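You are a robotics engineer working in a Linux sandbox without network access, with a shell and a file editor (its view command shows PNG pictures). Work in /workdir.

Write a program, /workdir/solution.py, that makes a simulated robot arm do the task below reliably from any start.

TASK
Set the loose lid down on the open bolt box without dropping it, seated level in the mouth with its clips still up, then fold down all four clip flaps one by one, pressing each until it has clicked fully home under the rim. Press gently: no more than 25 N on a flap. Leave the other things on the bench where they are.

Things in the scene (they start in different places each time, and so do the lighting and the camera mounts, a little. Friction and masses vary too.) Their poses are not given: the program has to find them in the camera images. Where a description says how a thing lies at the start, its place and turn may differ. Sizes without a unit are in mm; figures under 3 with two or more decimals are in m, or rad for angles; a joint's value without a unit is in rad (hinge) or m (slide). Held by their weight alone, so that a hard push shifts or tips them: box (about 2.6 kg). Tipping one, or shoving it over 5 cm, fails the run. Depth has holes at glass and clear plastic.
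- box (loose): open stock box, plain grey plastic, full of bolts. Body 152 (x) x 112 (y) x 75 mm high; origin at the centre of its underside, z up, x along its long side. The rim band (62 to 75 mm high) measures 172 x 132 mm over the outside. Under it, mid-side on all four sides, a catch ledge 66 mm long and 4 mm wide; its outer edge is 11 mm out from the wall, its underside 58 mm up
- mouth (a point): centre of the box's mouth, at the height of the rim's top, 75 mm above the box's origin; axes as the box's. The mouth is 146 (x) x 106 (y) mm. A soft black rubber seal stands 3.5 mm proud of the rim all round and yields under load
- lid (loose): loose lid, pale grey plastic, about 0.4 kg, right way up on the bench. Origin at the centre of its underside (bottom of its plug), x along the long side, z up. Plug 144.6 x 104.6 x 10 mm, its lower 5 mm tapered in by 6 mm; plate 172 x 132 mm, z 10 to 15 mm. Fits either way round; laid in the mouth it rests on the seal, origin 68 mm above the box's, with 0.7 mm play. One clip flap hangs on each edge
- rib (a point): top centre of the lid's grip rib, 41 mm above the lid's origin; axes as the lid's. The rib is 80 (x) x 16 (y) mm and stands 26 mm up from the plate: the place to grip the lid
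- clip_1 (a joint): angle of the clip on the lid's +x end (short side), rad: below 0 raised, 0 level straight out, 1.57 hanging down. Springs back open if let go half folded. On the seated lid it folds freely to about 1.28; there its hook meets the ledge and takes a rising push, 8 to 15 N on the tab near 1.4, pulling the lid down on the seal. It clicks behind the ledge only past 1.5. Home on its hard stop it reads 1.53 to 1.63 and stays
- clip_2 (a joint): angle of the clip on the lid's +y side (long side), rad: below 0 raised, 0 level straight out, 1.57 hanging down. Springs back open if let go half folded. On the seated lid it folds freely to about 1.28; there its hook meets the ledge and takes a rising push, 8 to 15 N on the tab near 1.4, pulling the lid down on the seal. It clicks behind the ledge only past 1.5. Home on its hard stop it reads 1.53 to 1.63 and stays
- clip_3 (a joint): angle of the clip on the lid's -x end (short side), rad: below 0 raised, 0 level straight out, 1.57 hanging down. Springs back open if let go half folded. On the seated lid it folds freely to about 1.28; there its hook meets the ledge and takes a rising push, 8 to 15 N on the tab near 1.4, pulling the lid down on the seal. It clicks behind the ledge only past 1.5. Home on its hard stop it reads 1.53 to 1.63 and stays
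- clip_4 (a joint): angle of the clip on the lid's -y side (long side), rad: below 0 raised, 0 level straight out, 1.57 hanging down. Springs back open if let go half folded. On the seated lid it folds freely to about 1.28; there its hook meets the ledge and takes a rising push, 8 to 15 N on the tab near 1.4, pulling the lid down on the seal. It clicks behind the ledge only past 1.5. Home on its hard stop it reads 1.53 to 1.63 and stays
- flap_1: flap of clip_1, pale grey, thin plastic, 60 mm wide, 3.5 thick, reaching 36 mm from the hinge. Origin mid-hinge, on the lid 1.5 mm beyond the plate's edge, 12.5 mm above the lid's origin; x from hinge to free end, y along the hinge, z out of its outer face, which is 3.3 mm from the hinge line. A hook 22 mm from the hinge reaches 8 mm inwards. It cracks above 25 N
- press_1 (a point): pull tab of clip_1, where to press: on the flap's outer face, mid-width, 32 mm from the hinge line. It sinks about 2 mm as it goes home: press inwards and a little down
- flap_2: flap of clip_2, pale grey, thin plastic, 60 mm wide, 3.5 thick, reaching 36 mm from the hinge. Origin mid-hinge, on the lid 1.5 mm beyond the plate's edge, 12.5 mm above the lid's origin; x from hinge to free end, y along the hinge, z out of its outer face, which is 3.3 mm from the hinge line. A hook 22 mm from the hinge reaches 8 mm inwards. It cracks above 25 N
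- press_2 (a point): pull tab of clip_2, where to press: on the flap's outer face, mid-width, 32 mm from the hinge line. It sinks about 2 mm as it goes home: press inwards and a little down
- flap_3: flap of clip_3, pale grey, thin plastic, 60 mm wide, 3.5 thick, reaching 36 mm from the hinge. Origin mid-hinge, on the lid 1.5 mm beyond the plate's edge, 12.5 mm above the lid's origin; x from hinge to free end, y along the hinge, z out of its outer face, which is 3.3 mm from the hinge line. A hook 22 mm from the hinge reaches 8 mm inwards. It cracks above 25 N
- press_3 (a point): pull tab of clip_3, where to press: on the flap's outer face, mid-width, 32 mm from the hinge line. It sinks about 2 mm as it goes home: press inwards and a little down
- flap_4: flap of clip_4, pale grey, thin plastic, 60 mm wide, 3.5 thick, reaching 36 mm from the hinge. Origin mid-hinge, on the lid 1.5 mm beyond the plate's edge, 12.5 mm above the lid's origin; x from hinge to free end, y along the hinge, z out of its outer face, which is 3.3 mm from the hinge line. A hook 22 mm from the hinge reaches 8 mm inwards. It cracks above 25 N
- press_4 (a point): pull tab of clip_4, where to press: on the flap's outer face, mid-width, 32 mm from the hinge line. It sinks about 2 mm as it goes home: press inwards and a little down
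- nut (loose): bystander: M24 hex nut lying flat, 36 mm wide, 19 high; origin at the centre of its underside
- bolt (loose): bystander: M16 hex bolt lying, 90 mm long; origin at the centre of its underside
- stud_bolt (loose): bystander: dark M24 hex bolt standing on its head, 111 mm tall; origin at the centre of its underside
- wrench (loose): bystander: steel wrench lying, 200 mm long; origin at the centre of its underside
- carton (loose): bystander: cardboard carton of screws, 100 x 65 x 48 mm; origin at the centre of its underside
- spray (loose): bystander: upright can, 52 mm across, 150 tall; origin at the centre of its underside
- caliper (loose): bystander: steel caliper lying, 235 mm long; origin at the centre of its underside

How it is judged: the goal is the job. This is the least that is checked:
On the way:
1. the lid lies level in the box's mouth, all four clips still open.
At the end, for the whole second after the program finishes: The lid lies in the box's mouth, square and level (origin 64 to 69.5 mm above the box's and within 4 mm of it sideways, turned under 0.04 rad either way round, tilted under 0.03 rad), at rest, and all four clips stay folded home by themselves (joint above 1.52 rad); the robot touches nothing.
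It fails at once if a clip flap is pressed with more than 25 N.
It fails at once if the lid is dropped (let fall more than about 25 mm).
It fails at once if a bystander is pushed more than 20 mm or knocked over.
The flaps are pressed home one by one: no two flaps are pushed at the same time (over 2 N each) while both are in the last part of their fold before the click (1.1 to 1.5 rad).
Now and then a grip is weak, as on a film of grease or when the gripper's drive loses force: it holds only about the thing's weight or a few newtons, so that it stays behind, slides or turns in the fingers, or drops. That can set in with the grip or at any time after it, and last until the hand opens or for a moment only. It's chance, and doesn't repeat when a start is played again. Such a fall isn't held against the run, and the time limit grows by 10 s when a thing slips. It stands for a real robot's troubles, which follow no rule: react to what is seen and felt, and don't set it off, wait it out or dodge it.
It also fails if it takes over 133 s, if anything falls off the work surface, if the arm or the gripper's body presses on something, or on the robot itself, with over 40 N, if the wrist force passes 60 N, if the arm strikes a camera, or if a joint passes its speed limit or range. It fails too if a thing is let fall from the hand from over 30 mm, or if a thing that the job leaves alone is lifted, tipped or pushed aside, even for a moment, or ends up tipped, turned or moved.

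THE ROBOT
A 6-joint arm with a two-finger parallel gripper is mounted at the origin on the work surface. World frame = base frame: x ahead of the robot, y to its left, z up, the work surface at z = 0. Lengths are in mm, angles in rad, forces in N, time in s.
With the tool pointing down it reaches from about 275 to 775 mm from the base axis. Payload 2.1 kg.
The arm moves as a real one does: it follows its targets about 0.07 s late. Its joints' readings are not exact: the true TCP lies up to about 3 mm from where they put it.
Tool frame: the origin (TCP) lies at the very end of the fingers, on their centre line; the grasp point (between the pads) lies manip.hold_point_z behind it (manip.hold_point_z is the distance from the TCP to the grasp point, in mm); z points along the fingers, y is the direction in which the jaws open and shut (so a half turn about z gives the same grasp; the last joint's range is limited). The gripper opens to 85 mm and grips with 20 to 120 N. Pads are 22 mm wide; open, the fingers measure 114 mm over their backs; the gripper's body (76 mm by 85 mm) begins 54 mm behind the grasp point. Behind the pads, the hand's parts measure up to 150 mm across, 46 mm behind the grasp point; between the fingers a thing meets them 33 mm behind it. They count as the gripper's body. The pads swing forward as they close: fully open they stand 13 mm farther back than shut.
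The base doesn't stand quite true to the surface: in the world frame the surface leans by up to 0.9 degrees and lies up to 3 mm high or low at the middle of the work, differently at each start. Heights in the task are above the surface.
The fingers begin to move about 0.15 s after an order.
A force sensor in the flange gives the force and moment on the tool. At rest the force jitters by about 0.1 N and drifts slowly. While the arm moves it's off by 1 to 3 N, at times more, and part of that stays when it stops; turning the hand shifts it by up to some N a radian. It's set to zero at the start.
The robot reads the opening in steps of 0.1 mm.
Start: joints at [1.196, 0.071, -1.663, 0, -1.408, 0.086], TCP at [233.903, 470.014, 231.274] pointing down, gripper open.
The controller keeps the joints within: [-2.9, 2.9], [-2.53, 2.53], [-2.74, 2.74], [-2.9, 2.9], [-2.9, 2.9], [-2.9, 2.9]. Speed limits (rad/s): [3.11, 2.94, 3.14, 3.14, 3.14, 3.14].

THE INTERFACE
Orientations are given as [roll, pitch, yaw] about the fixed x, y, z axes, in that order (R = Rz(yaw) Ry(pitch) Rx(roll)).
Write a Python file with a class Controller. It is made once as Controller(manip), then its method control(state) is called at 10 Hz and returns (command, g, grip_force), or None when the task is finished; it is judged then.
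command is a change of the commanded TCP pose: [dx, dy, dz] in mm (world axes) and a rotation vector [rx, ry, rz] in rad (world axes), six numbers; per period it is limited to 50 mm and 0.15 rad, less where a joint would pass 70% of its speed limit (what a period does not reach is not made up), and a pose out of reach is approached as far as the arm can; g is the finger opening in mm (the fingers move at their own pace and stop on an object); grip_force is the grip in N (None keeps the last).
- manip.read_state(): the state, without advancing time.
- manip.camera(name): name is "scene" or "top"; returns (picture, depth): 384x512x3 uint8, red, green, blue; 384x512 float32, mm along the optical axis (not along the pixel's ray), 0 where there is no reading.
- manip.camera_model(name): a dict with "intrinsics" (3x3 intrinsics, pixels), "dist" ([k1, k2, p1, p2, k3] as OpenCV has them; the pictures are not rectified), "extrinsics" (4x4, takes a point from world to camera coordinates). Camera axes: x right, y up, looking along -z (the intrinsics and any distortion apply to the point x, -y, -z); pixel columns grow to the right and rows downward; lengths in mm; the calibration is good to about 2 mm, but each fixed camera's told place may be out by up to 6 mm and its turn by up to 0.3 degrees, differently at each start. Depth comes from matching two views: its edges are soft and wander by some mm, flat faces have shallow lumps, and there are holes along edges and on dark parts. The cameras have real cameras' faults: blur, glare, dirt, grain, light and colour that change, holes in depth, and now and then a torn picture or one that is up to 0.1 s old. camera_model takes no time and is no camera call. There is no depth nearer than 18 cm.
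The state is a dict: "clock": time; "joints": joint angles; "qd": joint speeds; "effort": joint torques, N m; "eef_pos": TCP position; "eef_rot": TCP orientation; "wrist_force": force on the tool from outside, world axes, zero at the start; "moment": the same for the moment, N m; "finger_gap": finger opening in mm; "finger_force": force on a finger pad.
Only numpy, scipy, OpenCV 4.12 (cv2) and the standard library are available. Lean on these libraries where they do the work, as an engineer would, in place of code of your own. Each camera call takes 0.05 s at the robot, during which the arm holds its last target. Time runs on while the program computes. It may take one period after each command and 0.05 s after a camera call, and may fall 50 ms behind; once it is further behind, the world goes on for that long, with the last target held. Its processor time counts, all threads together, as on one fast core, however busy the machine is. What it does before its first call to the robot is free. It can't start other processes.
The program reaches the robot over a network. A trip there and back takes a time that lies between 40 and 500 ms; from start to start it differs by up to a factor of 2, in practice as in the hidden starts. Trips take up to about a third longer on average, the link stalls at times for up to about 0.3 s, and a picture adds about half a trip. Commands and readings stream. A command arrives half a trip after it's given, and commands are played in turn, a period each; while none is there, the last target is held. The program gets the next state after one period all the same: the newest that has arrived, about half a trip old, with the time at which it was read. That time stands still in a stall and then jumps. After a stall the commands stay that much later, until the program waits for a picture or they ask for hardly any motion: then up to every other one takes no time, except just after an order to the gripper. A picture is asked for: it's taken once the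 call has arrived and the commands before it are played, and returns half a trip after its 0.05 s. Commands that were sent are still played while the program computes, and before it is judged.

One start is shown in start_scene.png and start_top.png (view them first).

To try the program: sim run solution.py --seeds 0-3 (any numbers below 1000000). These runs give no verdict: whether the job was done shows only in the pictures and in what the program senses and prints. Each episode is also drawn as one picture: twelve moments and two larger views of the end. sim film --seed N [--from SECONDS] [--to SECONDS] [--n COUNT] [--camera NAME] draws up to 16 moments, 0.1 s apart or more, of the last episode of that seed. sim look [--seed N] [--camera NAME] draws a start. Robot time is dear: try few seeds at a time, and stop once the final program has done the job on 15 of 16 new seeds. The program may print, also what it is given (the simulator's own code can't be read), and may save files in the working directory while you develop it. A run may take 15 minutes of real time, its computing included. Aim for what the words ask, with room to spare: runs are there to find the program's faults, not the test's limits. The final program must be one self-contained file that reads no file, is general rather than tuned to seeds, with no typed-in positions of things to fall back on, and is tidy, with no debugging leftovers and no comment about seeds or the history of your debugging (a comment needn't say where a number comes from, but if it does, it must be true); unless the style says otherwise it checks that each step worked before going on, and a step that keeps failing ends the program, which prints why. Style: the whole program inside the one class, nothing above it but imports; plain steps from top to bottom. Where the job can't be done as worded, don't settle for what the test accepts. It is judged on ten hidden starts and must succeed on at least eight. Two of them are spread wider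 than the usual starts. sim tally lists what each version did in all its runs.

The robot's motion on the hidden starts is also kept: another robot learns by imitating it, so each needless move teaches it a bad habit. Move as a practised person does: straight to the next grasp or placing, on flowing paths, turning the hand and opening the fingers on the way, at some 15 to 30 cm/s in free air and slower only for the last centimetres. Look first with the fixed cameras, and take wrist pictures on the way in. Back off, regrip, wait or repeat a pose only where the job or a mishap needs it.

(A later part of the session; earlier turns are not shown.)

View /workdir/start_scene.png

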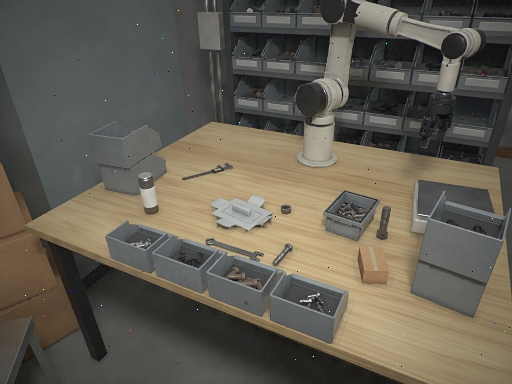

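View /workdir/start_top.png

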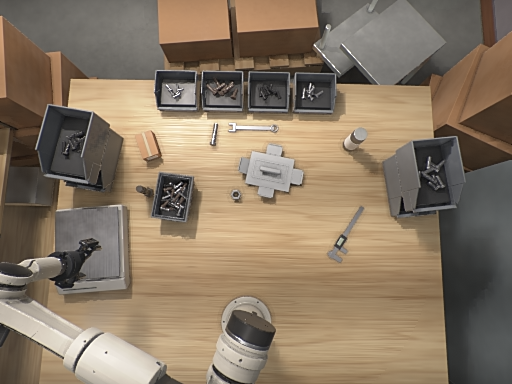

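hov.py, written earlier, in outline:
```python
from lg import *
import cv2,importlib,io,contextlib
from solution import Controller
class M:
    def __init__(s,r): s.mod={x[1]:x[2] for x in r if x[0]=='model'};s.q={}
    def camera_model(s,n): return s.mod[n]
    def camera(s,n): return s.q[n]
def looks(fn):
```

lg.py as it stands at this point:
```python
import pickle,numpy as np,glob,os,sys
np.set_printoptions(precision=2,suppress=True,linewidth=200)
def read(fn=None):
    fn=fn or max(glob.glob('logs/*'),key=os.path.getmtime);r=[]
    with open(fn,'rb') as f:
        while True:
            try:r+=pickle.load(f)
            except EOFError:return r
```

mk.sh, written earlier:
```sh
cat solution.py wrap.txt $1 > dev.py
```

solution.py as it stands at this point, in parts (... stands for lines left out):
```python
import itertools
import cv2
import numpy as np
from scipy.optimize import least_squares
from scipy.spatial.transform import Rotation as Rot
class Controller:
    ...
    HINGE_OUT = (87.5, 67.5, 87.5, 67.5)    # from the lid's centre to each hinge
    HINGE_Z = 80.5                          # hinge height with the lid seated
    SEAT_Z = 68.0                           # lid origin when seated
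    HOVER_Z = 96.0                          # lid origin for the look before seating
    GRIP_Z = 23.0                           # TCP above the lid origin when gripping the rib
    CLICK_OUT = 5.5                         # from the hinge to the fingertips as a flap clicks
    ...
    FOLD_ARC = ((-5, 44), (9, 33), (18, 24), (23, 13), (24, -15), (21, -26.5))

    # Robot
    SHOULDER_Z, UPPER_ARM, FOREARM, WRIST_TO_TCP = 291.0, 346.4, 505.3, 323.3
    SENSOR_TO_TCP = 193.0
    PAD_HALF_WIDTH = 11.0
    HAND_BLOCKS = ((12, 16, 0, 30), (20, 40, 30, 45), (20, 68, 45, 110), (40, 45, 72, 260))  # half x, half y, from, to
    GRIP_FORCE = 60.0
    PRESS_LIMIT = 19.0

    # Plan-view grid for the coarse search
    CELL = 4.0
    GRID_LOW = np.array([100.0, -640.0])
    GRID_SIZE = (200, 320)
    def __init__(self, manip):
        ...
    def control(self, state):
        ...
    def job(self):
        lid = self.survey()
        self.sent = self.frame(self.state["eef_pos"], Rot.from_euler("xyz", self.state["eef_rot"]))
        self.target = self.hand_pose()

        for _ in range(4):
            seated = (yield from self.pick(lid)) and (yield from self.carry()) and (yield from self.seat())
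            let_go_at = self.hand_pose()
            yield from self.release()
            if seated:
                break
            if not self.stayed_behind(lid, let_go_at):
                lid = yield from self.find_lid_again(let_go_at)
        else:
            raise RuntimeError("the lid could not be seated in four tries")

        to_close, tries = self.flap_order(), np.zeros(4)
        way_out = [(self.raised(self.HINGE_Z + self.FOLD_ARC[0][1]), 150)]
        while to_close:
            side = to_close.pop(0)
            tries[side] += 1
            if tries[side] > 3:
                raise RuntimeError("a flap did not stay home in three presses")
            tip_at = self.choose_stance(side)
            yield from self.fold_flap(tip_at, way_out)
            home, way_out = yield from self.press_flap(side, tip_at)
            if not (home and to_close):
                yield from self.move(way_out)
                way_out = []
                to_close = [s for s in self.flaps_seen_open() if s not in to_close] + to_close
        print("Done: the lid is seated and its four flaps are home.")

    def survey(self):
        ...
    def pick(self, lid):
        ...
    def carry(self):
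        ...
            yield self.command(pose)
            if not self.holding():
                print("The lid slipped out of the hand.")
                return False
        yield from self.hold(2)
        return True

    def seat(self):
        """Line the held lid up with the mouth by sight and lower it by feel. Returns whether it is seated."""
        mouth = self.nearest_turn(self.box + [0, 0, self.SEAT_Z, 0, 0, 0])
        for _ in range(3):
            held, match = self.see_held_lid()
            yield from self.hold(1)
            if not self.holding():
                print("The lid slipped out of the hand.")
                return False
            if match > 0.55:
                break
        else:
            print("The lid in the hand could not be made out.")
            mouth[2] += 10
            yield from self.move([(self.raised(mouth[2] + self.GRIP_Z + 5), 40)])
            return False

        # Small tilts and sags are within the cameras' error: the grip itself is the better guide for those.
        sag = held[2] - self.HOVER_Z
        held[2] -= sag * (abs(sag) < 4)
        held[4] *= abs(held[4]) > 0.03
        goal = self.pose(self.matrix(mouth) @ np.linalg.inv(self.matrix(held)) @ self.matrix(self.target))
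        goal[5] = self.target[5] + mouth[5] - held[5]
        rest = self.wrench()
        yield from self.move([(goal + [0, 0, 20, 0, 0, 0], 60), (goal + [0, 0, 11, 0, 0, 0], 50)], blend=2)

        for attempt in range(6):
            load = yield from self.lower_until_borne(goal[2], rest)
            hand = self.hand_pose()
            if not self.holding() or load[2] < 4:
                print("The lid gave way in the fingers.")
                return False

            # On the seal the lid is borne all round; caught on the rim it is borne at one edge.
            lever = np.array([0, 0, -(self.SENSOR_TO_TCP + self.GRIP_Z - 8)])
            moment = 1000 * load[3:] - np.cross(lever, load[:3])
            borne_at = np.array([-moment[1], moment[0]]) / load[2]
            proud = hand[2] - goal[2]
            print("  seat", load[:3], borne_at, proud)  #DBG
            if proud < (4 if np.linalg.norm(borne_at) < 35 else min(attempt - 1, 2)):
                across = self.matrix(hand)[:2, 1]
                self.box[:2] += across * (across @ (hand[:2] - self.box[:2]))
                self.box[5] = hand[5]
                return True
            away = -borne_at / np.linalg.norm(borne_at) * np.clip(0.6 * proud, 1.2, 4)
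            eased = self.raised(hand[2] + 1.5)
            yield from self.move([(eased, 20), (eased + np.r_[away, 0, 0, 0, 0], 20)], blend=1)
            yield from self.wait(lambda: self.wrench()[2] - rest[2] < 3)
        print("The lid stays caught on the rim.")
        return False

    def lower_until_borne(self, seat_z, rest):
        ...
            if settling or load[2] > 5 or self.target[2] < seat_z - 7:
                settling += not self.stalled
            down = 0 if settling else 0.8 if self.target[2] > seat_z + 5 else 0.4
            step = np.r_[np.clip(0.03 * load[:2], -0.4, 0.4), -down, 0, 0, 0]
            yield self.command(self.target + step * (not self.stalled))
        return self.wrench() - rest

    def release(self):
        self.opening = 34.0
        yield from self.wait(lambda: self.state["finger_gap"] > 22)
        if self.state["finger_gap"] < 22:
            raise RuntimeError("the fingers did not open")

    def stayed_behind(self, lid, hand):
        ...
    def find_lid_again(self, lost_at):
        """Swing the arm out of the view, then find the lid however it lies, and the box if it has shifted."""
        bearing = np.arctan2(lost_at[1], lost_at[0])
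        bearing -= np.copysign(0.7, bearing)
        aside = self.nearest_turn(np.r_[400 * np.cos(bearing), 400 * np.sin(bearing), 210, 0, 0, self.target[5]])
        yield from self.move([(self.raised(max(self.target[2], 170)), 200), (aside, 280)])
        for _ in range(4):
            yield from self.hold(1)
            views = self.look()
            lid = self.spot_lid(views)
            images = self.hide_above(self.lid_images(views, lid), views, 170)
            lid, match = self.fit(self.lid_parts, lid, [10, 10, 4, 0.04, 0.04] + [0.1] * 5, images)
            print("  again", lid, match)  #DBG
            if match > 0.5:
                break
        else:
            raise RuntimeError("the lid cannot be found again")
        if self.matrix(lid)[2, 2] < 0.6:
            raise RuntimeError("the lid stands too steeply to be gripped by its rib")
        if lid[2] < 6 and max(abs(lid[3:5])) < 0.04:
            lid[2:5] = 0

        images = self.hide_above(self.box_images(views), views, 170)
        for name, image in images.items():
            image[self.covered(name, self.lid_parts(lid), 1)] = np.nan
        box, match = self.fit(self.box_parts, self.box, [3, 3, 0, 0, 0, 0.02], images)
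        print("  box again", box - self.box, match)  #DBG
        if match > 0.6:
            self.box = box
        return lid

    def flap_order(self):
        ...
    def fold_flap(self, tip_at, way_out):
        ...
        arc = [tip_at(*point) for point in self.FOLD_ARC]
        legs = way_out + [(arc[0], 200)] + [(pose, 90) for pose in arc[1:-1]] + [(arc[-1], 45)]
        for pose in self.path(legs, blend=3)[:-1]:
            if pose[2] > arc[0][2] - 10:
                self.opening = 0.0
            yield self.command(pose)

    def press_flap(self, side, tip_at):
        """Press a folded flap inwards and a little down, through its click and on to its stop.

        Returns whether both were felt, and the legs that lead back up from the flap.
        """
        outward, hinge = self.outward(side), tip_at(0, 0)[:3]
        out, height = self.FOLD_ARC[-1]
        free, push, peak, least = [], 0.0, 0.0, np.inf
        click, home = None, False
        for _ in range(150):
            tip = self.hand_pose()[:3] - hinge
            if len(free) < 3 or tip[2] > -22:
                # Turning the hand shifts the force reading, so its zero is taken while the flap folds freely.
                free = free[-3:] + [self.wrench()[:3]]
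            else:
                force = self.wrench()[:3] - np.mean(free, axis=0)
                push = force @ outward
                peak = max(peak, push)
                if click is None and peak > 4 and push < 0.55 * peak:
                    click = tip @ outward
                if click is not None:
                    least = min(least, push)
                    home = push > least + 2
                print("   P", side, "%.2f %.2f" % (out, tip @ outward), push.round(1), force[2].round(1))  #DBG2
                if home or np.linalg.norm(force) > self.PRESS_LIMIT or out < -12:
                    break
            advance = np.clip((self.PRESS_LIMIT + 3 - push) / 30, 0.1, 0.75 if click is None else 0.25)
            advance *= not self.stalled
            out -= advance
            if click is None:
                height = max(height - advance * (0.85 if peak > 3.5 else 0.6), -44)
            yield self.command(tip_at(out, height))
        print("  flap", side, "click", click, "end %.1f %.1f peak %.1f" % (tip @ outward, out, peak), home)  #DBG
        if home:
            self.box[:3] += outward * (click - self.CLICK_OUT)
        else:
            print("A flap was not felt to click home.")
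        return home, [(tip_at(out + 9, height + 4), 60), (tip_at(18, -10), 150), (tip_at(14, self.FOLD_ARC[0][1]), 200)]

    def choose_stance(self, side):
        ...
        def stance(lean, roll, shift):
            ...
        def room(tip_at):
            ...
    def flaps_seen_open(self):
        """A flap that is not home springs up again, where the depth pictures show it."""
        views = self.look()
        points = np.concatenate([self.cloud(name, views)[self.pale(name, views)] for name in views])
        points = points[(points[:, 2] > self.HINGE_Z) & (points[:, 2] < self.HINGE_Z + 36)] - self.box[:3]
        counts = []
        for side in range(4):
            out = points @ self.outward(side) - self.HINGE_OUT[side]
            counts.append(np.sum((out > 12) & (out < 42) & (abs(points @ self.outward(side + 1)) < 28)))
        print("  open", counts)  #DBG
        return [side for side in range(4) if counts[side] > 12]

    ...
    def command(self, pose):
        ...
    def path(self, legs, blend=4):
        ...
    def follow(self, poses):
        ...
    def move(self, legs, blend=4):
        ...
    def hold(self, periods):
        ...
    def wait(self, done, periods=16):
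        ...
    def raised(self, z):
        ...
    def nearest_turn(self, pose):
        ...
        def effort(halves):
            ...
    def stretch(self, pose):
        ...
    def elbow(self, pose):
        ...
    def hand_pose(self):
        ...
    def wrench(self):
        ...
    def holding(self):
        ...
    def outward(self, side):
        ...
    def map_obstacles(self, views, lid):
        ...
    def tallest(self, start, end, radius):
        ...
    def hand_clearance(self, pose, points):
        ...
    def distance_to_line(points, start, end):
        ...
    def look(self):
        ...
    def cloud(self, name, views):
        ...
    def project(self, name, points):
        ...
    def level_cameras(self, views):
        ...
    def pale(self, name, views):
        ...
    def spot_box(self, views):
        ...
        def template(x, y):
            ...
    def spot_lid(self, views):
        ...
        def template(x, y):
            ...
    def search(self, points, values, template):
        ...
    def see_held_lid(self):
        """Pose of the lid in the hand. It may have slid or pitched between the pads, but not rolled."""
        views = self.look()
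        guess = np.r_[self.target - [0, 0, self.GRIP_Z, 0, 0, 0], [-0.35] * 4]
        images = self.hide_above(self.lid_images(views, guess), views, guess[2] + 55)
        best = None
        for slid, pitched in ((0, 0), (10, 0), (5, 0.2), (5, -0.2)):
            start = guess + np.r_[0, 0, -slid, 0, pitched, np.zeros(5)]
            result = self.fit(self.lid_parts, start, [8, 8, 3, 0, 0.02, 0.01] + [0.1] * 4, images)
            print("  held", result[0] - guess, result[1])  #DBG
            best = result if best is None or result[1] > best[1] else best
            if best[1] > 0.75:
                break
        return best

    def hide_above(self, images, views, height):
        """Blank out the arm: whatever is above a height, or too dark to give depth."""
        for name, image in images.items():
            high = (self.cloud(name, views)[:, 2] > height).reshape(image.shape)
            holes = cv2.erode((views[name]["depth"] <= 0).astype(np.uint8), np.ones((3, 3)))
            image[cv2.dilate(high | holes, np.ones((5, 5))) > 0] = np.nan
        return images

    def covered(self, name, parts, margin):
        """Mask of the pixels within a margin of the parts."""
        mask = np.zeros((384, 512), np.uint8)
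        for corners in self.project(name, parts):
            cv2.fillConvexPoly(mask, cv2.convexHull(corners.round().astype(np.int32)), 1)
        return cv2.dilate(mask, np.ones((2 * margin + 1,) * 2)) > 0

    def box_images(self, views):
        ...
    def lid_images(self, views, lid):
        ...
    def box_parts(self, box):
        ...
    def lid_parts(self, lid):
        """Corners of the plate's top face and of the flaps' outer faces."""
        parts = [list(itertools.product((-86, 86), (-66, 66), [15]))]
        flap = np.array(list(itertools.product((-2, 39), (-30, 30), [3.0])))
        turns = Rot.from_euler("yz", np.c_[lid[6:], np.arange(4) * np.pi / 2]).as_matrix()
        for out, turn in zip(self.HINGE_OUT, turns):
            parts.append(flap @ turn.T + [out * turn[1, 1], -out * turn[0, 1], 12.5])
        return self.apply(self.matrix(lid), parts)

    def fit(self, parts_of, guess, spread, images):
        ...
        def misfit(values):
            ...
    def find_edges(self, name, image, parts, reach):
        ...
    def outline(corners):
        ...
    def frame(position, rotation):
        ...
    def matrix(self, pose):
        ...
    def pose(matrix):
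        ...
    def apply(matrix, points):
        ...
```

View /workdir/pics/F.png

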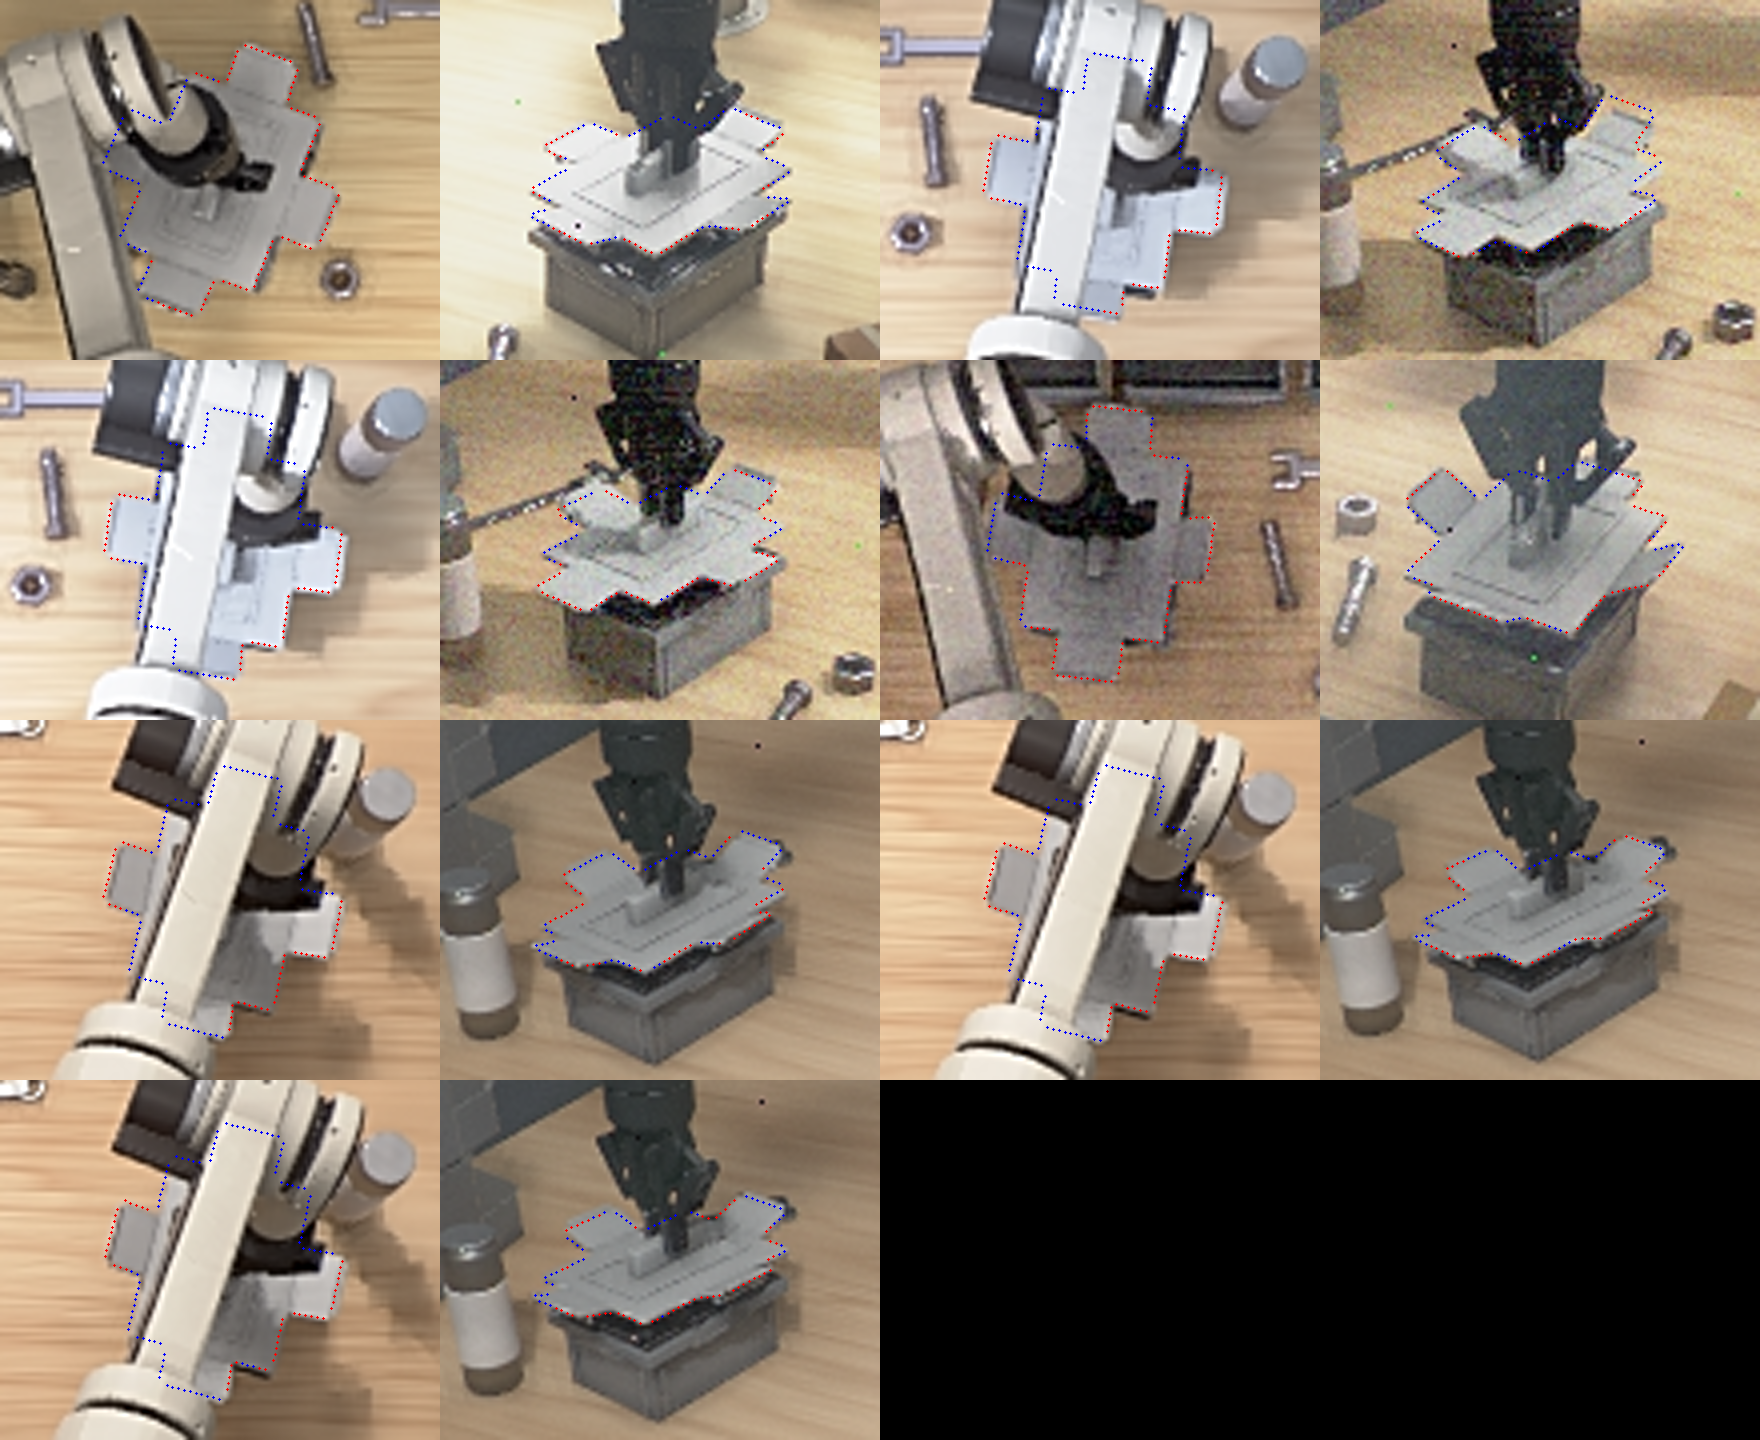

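```bash
cd /workdir; cat > ed.py <<'E'
s=open('solution.py').read()
def rep(a,b):
    global s
    assert s.count(a)==1,a
    s=s.replace(a,b)
def between(a,b,new):
    global s
    i=s.index(a);j=s.index(b,i)
    s=s[:i]+new+s[j:]
def save(): open('solution.py','w').write(s)
E
python3 - <<'E'
from ed import *
between("    def hide_above(","    def covered",'''    def hide_arm(self, images, views, height):
        """Blank out the hand and whatever is above a height."""
        hand = [list(itertools.product((-x, x), (-y, y), (low, high))) for x, y, low, high in self.HAND_BLOCKS]
        hand = self.apply(self.matrix(self.target), hand)
        for name, image in images.items():
            high = (self.cloud(name, views)[:, 2] > height).reshape(image.shape).astype(np.uint8)
            image[(cv2.dilate(high, np.ones((5, 5))) > 0) | self.covered(name, hand, 1)] = np.nan
        return images

''')
import ed
ed.s=ed.s.replace('hide_above','hide_arm')
between("        best = None\n","    def hide_arm",'''        level = self.fit(self.lid_parts, guess, [8, 8, 3, 0, 0, 0.01] + [0.1] * 4, images)
        print("  held", level[0] - guess, level[1])  #DBG
        if level[1] > 0.88:
            return level
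        slipped = max((self.fit(self.lid_parts, guess + np.r_[0, 0, -sag, 0, pitch, np.zeros(5)],
                                [8, 8, 4, 0, 0.05, 0.01] + [0.1] * 4, images)
                       for sag, pitch in ((8, 0), (4, 0.15), (4, -0.15))), key=lambda result: result[1])
        print("  slipped", slipped[0] - guess, slipped[1])  #DBG
        return slipped if slipped[1] > level[1] + 0.08 else level

''')
rep("np.c_[lid[6:], np.arange(4)","np.c_[np.clip(lid[6:], -1.1, 0.3), np.arange(4)")
save()
E
sed -i 's/hide_above/hide_arm/' hov.py
cat > t9.py <<'E'
from hov import *
for fn in sorted(glob.glob('logs/*'),key=os.path.getmtime)[1:]:
    r=read(fn);S=[x for x in r if x[0]=='st']
    if not S[50][3].any():continue
    for c,last,m in looks(fn):
        if abs(last[3][2]-119)<.1 and last[4]==0:
            h,q=c.see_held_lid();i=[k for k,x in enumerate(S) if x is last or (x[2]['clock']==last[2]['clock'])][0]
            c.state=[x for x in S[i:] if x[1].startswith('release')][0][2];p=c.hand_pose()
            print(fn,'truth',np.r_[last[3][:2]-p[:2],91-p[2]],'err',h[:2]-p[:2]*0-(2*last[3][:2]-p[:2]))
E
python3 t9.py;python3 hov.py $(grep -o 'logs/.*pkl' out.txt) >/dev/null
```

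View /workdir/pics/F.png

```text
  held [ 0.37   0.772  0.581  0.     0.    -0.007 -0.169 -0.232  0.601 -0.166] 0.9316770186335404
logs/004185e4.pkl truth [-0.673 -0.351  0.704] err [1.043 1.123]
  held [-2.461 -0.311  0.512  0.     0.    -0.01   0.084  0.03   0.079  0.269] 0.8562874251497006
  slipped [-2.654 -0.315  0.866  0.     0.01  -0.011  0.062  0.038  0.118  0.279] 0.8630952380952381
logs/001e9d05.pkl truth [-2.779 -0.497 -0.3  ] err [0.318 0.186]
  held [ 1.173  6.551 -6.286  0.     0.     0.003  0.061 -0.075 -0.214 -0.197] 0.925
logs/00274f25.pkl truth [-2.117  6.134 -7.066] err [3.29  0.418]
  held [ 2.003  5.418 -4.478  0.     0.    -0.002  0.012 -0.014  0.036 -0.135] 0.8888888888888888
logs/00274f25.pkl truth [-0.491  4.701 -7.505] err [2.494 0.717]
  held [ 2.785  5.593 -1.279  0.     0.    -0.007  0.039 -0.031 -0.001 -0.144] 0.92
logs/00274f25.pkl truth [-0.879  2.887 -2.715] err [3.664 2.706]
  held [ 4.936 -1.041  0.751  0.     0.     0.004  0.382  0.181 -0.004 -0.101] 0.8571428571428571
  slipped [ 5.12  -0.96   0.636  0.    -0.005  0.006  0.394  0.176 -0.029 -0.123] 0.9069767441860465
logs/002954eb.pkl truth [-7.495  0.826 -6.725] err [12.43  -1.867]
  held [-0.242 -0.449 -4.586  0.     0.     0.004  0.384  0.217  0.022 -0.106] 0.8257575757575758
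  slipped [ 0.091 -0.461 -4.629  0.    -0.009  0.006  0.429  0.215 -0.008 -0.112] 0.9015151515151515
logs/002954eb.pkl truth [-0.253 -2.168 -7.59 ] err [0.011 1.719]
```

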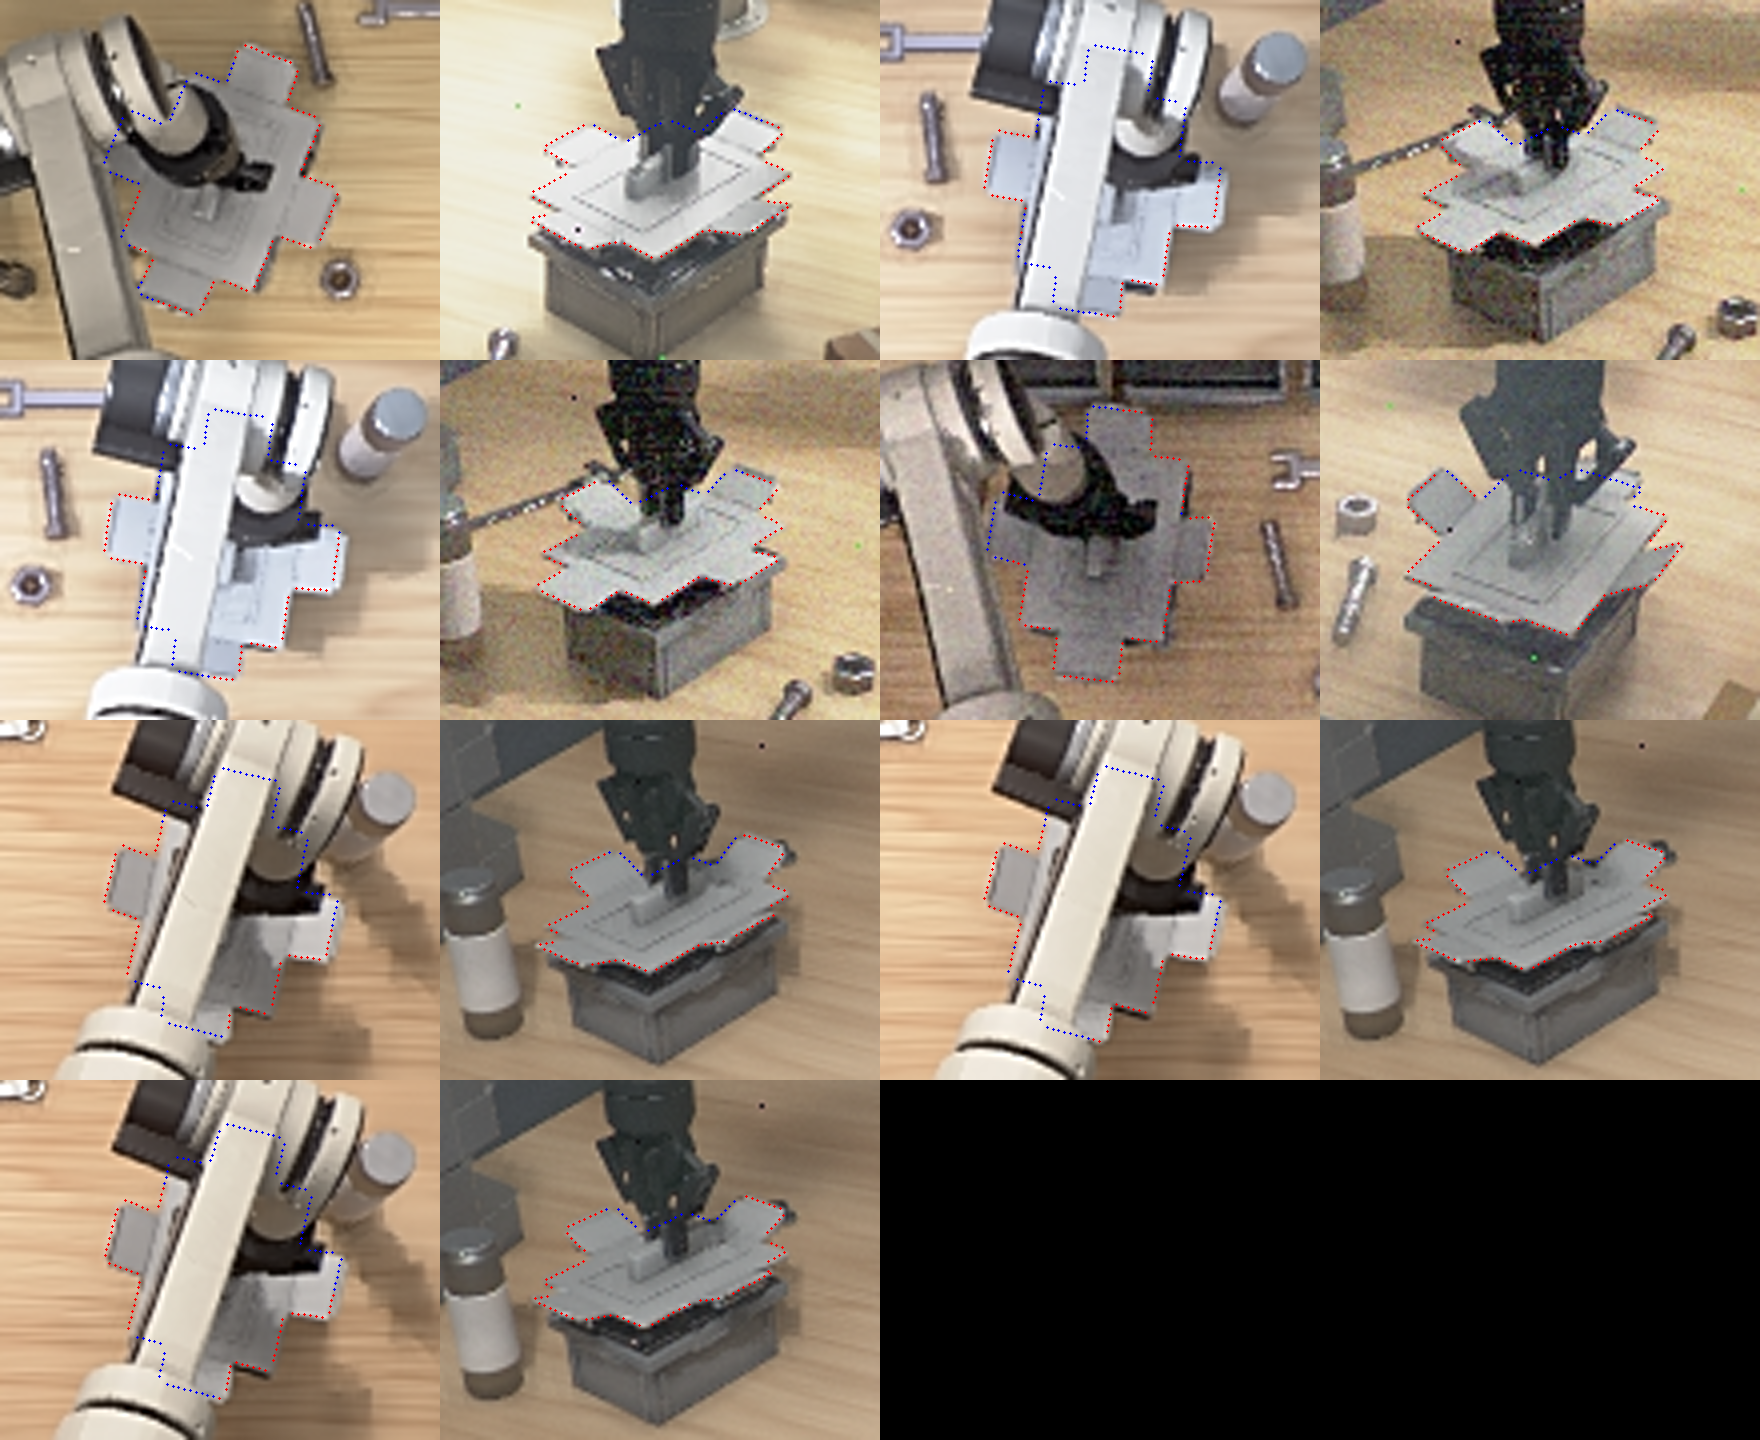

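```bash
cd /workdir; python3 - <<'E'
from ed import *
between("    def seat(self):","    def release(",'''    def line_up(self):
        """See how the lid hangs over the mouth. Returns the hand's pose that would seat it, or None."""
        for _ in range(3):
            held, match = self.see_held_lid()
            yield from self.hold(1)
            if not self.holding():
                print("The lid slipped out of the hand.")
                return None
            if match > 0.55:
                break
        else:
            print("The lid in the hand could not be made out, so it is set down as it is.")
            held = self.target - [0, 0, self.GRIP_Z, 0, 0, 0]
        mouth = self.nearest_turn(self.box + [0, 0, self.SEAT_Z, 0, 0, 0])
        goal = self.pose(self.matrix(mouth) @ np.linalg.inv(self.matrix(held)) @ self.matrix(self.target))
        goal[5] = self.target[5] + mouth[5] - held[5]
        return goal

    def seat(self):
        """Lower the lid into the mouth by feel. Returns whether it lies on the seal."""
        goal = yield from self.line_up()
        if goal is None:
            return False
        rest = self.wrench()
        yield from self.move([(goal + [0, 0, 19, 0, 0, 0], 60), (goal + [0, 0, 11, 0, 0, 0], 50)], blend=2)

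        touched, borne = False, 0
        for _ in range(130):
            load, hand = self.wrench() - rest, self.hand_pose()
            proud, sideways = hand[2] - goal[2], np.linalg.norm(load[:2])
            if not self.holding() or proud < -7:
                print("The lid gave way in the fingers.")
                return False
            touched = touched or load[2] > 4.5
            on_taper = touched and sideways > 1 + 0.25 * load[2]
            borne = borne + (not self.stalled) if load[2] > 5 and not on_taper else 0
            if touched: print("  S", load[:3].round(1), "%.1f" % proud, (hand - goal)[:2].round(1), on_taper)  #DBG2
            if borne >= 4 and proud < 3.5:
                print("  seat", load[:3], proud, (hand - goal)[:2], _)  #DBG
                across = self.matrix(hand)[:2, 1]
                self.box[:2] += across * (across @ (hand[:2] - self.box[:2]))
                self.box[5] = hand[5]
                return True
            if borne >= 8:
                yield from self.shift_off_rim(load, hand, rest)
                touched, borne = False, 0
                continue
            step = np.r_[0.015 * load[:2], np.clip(0.025 * (load[2] - 9), -0.3, 0.4) if touched else -0.5]
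            if on_taper:
                step += np.r_[0.2 * load[:2] / sideways, -0.15]
            yield self.command(self.target + np.r_[step * (not self.stalled), 0, 0, 0])
        print("The lid stays caught on the rim.")
        return False

    def shift_off_rim(self, load, hand, rest):
        """The plug stands on the rim: ease it up and away from the edge that bears it."""
        lever = np.array([0, 0, -(self.SENSOR_TO_TCP + self.GRIP_Z)])
        moment = 1000 * load[3:] - np.cross(lever, load[:3])
        away = np.array([moment[1], -moment[0]]) / np.linalg.norm(moment[:2])
        print("  shift", away, moment / load[2])  #DBG
        eased = self.raised(hand[2] + 2)
        yield from self.move([(eased, 20), (eased + np.r_[3 * away, 0, 0, 0, 0], 20)], blend=1)
        yield from self.wait(lambda: self.wrench()[2] - rest[2] < 3)

''')
rep("GRIP_FORCE = 60.0","GRIP_FORCE = 90.0")
rep("if click is None and peak > 4 and push < 0.55 * peak:","if click is None and tip @ outward < 15 and push < min(0.55 * peak, peak - 2):")
rep("""0.1, 0.75 if click is None else 0.25)""","""0.1, 0.75 if click is None and out > 2 else 0.22)""")
rep("advance * (0.85 if peak > 3.5 else 0.6)","advance * (0.9 if push > 7 else 0.6)")
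rep("return slipped if slipped[1] > level[1] + 0.08 else level","return slipped if slipped[1] > level[1] + 0.1 else level")
rep("if level[1] > 0.88:","if level[1] > 0.82:")
rep("counts[side] > 12","counts[side] > 18")
save()
from lg import *
for fn in ('logs/00274f25.pkl','logs/002954eb.pkl','logs/004185e4.pkl','logs/001e9d05.pkl'):
    S=[x for x in read(fn) if x[0]=='st']
    print([(round(x[2]['finger_force']),round(x[2]['finger_gap'],1)) for x in S if x[1].startswith('carry')][:40:2])
    idx=[i for i in range(len(S)-1) if S[i][1]=='press_flap' and S[i+1][1]!='press_flap']
    print([round(max(np.linalg.norm(S[j][2]['wrist_force']-S[i-4][2]['wrist_force']) for j in range(i,i+7)),1) for i in idx])
E
cat > inj2.txt <<'E'
    def see_held_lid(s):
        h, m = _Base.see_held_lid(s)
        e = {0x1e9d05: [3.5, 1], 0x2954eb: [-2, 4], 0x4185e4: [1, -8.5], 0x274f25: [0, 0]}[int(s.name[5:13], 16)]; print('INJECT', e)
        h[:2] += e
        return h, m
E
sh mk.sh inj2.txt; sim run dev.py --seeds 4-7 > out.txt; grep -v '   P' out.txt | awk '!/  S /||(n++%2==0)'
```

```text
[(62, 14.6), (62, 14.6), (61, 14.6), (60, 14.6), (60, 14.6), (60, 14.6), (60, 14.6), (60, 14.6), (60, 14.6), (60, 14.6), (64, 14.2), (63, 14.2), (63, 14.2), (63, 14.2), (63, 14.2), (63, 14.2), (63, 14.2), (63, 14.2), (63, 14.2), (63, 14.2)]
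[]
[(61, 14.4), (22, 15.4), (9, 15.7), (9, 15.7), (0, 11.3), (61, 14.4), (61, 14.4), (61, 14.4), (59, 14.4), (59, 14.4), (59, 14.4), (59, 14.4), (59, 14.4), (59, 14.4), (59, 14.4), (59, 14.4), (59, 14.4), (59, 14.4), (59, 14.4), (61, 14.4)]
[]
[(62, 14.4), (62, 14.4), (62, 14.4), (60, 14.4), (60, 14.4), (60, 14.4), (60, 14.4), (60, 14.4), (60, 14.4), (60, 14.4), (60, 14.4), (60, 14.4), (60, 14.4), (60, 14.4)]
[]
[(63, 14.6), (61, 14.6), (61, 14.6), (60, 14.6), (60, 14.6), (60, 14.6), (60, 14.6), (60, 14.6), (60, 14.6), (60, 14.6), (60, 14.6), (60, 14.6), (60, 14.6), (60, 14.6)]
[]
seed 4: ran (45.88 s, 0.32 s of it while the program computed)
  peaks (forces smoothed over 0.04 s; joint_speed as a share of its limit): {'wrist_N': 14.86, 'joint_speed': 0.59}
  printed:
    log logs/001e9d05.pkl
      held [-2.48  -0.286  0.463  0.     0.    -0.011  0.09   0.031  0.053  0.274] 0.8795180722891566
    INJECT [3.5, 1]
      S [ 3.5 -1.4  5.9] 5.5 [0.5 0.1] True
      S [ 5.7 -2.3  9.6] 5.0 [0.8 0.1] True
      S [ 6.9 -2.2 12.6] 4.3 [1.4 0.2] True
      S [ 8.4 -0.  16.6] 3.9 [2.  0.2] True
      S [ 7.3  1.4 16.9] 3.7 [2.3 0.2] True
      S [ 6.1  3.2 16.8] 3.4 [2.8 0.2] True
      S [ 5.8  3.8 14.8] 3.1 [3.3 0.3] True
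      S [ 5.6  4.  11.4] 2.8 [3.7 0.4] True
      S [5.8 2.3 9.1] 2.4 [4.  0.4] True
      S [1.8 2.5 0.7] 2.2 [4.1 0.4] True
      S [2.8 1.3 1.9] 1.2 [4.  0.4] True
      S [-0.7  0.1  2.9] 1.2 [4.2 0.4] False
      S [-0.6  0.1  3.9] 1.0 [4.7 0.7] False
      S [-1.  -0.   6.6] 0.8 [5.5 1. ] False
      S [-1.9 -1.2  8.8] 0.5 [5.7 1.2] False
      seat [-1.936 -1.205  8.753] 0.5422461185207794 [5.706 1.222] 45
      stance (0.2, 0, 0) 96
      flap 2 click 3.3332344119720627 end -0.7 -2.1 peak 5.5 True
      stance (0.2, 0, 0) 100
      flap 3 click 6.7503818142018295 end 3.2 1.9 peak 5.6 True
      stance (0.2, 0, 0) 93
      flap 0 click 5.43086928100411 end 2.8 1.2 peak 6.2 True
      stance (0.2, 0, 0) 51
      flap 1 click 6.210599147971683 end 2.2 0.5 peak 5.2 True
      open [np.int64(0), np.int64(0), np.int64(0), np.int64(0)]
    Done: the lid is seated and its four flaps are home.
seed 5: ran (49.22 s, 0.29 s of it while the program computed)
  peaks (forces smoothed over 0.04 s; joint_speed as a share of its limit): {'wrist_N': 16.84, 'joint_speed': 0.52}
  printed:
    log logs/002954eb.pkl
    The lid slipped out of the hand.
      held [ 4.633 -1.189  0.402  0.     0.     0.001  0.383  0.179  0.008 -0.14 ] 0.8914728682170543
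    INJECT [-2, 4]
      S [-0.1  6.6  9.7] 5.7 [0.6 0.5] True
      S [-0.6  8.2 13. ] 5.2 [0.9 0.8] True
      S [ 0.1 10.2 16.2] 4.7 [1.3 1.1] True
      S [ 1.   9.9 16.7] 4.3 [1.6 1.5] True
      S [ 2.   9.6 14.2] 3.8 [1.6 2.2] True
      S [ 2.   7.2 13.8] 3.3 [1.4 2.8] True
      S [ 1.5  6.  12.1] 2.9 [1.2 3.5] True
      S [ 1.1  5.1 10.4] 2.7 [1.1 3.9] True
      S [1.6 4.2 7.3] 2.3 [0.8 4.5] True
      S [1.1 3.8 5.5] 2.0 [0.6 4.8] True
      S [ 0.7  1.3 -0.1] 1.4 [0.1 5.1] True
      S [0.3 0.4 0.1] 1.4 [0.3 5.3] False
      S [-0.1 -1.5 -0.3] 1.4 [0.8 5.9] True
      S [-0.8 -3.8  1.4] 1.0 [1.2 6. ] True
      S [-1.5 -4.8  4.8] 0.7 [1.3 6.1] True
      S [-2.6 -4.8  8.1] 0.3 [1.4 6.1] True
      S [-4.5 -4.1 11.7] -0.1 [1.5 6.1] True
      S [-4.9 -0.2 14.1] -0.3 [1.5 6. ] True
      S [-5.4  2.6 16. ] -0.5 [1.5 6. ] True
      S [-4.3  4.  18.5] -0.8 [1.4 5.9] True
      S [-2.8  4.1 20.3] -1.0 [1.4 5.7] False
      S [-0.5  2.4 19.1] -0.9 [1.3 5.7] False
      seat [-0.476  2.39  19.127] -0.9236389661656972 [1.323 5.67 ] 60
      stance (0.2, 0, 0) 100
      flap 2 click 5.273879935097483 end 2.6 1.2 peak 5.7 True
      stance (0.2, 0, 0) 43
      flap 3 click 4.995997635461416 end 2.7 1.2 peak 6.1 True
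      stance (0.2, 0, 0) 47
      flap 0 click 3.811942914956988 end 0.9 -0.8 peak 5.0 True
      stance (0.2, 0, 0) 100
      flap 1 click 3.8679021813051717 end 1.4 0.0 peak 4.7 True
      open [np.int64(0), np.int64(1), np.int64(0), np.int64(0)]
    Done: the lid is seated and its four flaps are home.
seed 6: ran (44.58 s, 0.28 s of it while the program computed)
  peaks (forces smoothed over 0.04 s; joint_speed as a share of its limit): {'wrist_N': 17.97, 'joint_speed': 0.56}
  printed:
    log logs/004185e4.pkl
      held [ 0.136  0.675  0.594  0.     0.    -0.007 -0.163 -0.232  0.497 -0.177] 0.9329268292682927
    INJECT [1, -8.5]
      S [-0.8 -4.5  6.3] 8.1 [ 0.2 -0.3] True
      S [-2.6 -6.4 12.9] 7.5 [ 0.4 -0.5] True
      S [-3.1 -6.5 16.9] 7.3 [ 0.6 -0.6] True
      S [-3.4 -5.  20.2] 7.0 [ 0.8 -0.9] True
      S [-2.3 -3.7 20.9] 6.8 [ 0.9 -1.1] False
      S [-0.6 -3.2 19.6] 6.8 [ 0.9 -1.3] False
      S [ 1.2 -6.6  9.1] 5.6 [ 0.  -3.4] True
      S [ 0.8 -5.6  6.9] 5.7 [-0.1 -3.4] True
      S [ 0.9 -5.2  5. ] 5.8 [-0.5 -3.4] True
      S [ 0.9 -4.4  4.5] 5.8 [-0.9 -3.4] True
      S [ 0.2 -3.4  4.4] 5.6 [-1.1 -3.7] True
      S [ 0.  -2.8 -0.3] 5.1 [-1.  -4.3] True
      S [-0.1 -1.3  0.7] 4.9 [-0.8 -4.4] True
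      S [ 0.7 -1.2  1.3] 4.4 [-0.5 -5.1] True
      S [ 1.7 -1.   4.3] 4.0 [-0.3 -5.5] False
      S [ 3.4 -0.9  6.8] 3.5 [ 0.  -6.2] True
      S [ 4.8 -1.8 10.2] 3.2 [ 0.2 -6.6] True
      S [ 4.9 -1.6 10.5] 3.1 [ 0.3 -6.6] True
      S [ 6.8 -1.3 12.7] 2.2 [ 0.7 -7. ] True
      S [ 6.8 -0.5 12.2] 2.0 [ 1.  -7.1] True
      S [ 2.7 -0.   7.1] 0.7 [ 1.  -7.2] False
      S [-0.7 -0.2  7.2] 0.6 [ 1.  -7.2] False
      seat [-0.776  0.1    7.28 ] 0.6624706414493176 [ 1.463 -7.2  ] 55
      stance (0.2, 0, 0) 100
      flap 2 click 7.903245879259731 end 5.6 4.7 peak 5.9 True
      stance (0.2, 0, 0) 100
      flap 3 click 6.763965210852439 end 3.2 2.0 peak 6.1 True
      stance (0.12, 0, 0) 16
      flap 0 click 4.322718696469433 end 1.1 -0.1 peak 5.2 True
      stance (0.2, 0, 0) 35
      flap 1 click 5.270037551404524 end 2.2 0.7 peak 5.1 True
      open [np.int64(0), np.int64(0), np.int64(0), np.int64(0)]
    Done: the lid is seated and its four flaps are home.
seed 7: ran (44.5 s, 0.32 s of it while the program computed)
  peaks (forces smoothed over 0.04 s; joint_speed as a share of its limit): {'wrist_N': 13.74, 'joint_speed': 0.52}
  printed:
    log logs/00274f25.pkl
      held [ 1.462  6.178 -0.908  0.     0.     0.001  0.039 -0.061 -0.23  -0.193] 0.9262295081967213
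    INJECT [0, 0]
      S [0.3 3.9 7.3] 2.6 [0.4 0.2] True
      S [ 0.8  6.9 13.2] 2.2 [0.8 0.4] True
      S [ 1.2  8.5 16.1] 1.7 [1.3 0.6] True
      S [ 2.6  7.  15.1] 1.4 [1.6 1. ] True
      S [5.8 1.1 2.4] 0.2 [1.6 1.5] True
      S [ 5.7 -1.4  3.8] -0.1 [1.5 1.5] True
      S [ 4.5 -3.1  3.4] -0.1 [1.6 1.7] True
      S [ 3.9 -2.   8.3] -0.6 [1.7 1.9] True
      S [-0.5 -0.5 12.2] -1.0 [1.8 1.9] False
      S [-3.   0.5 15.2] -1.4 [2.  1.9] False
      seat [-3.029  0.476 15.204] -1.4365847858345262 [1.95  1.859] 42
      stance (0.2, 0, 0) 100
      flap 2 click 3.2546779147337985 end -0.2 -1.2 peak 5.0 True
      stance (0.2, 0, 0) 25
      flap 3 click 4.692526222246672 end 2.2 1.2 peak 5.1 True
      stance (0.2, 0, 0) 14
      flap 0 click 4.649361413501865 end 1.6 0.3 peak 5.0 True
      stance (0.2, 0, 0) 100
      flap 1 click 4.156068281910094 end 1.1 0.0 peak 3.7 True
      open [np.int64(0), np.int64(5), np.int64(0), np.int64(0)]
    Done: the lid is seated and its four flaps are home.
seed 4 drawn, picture: /workdir/pics/film_20_4.png
seed 5 drawn, picture: /workdir/pics/film_20_5.png
seed 6 drawn, picture: /workdir/pics/film_20_6.png
seed 7 drawn, picture: /workdir/pics/film_20_7.png
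4 run
```

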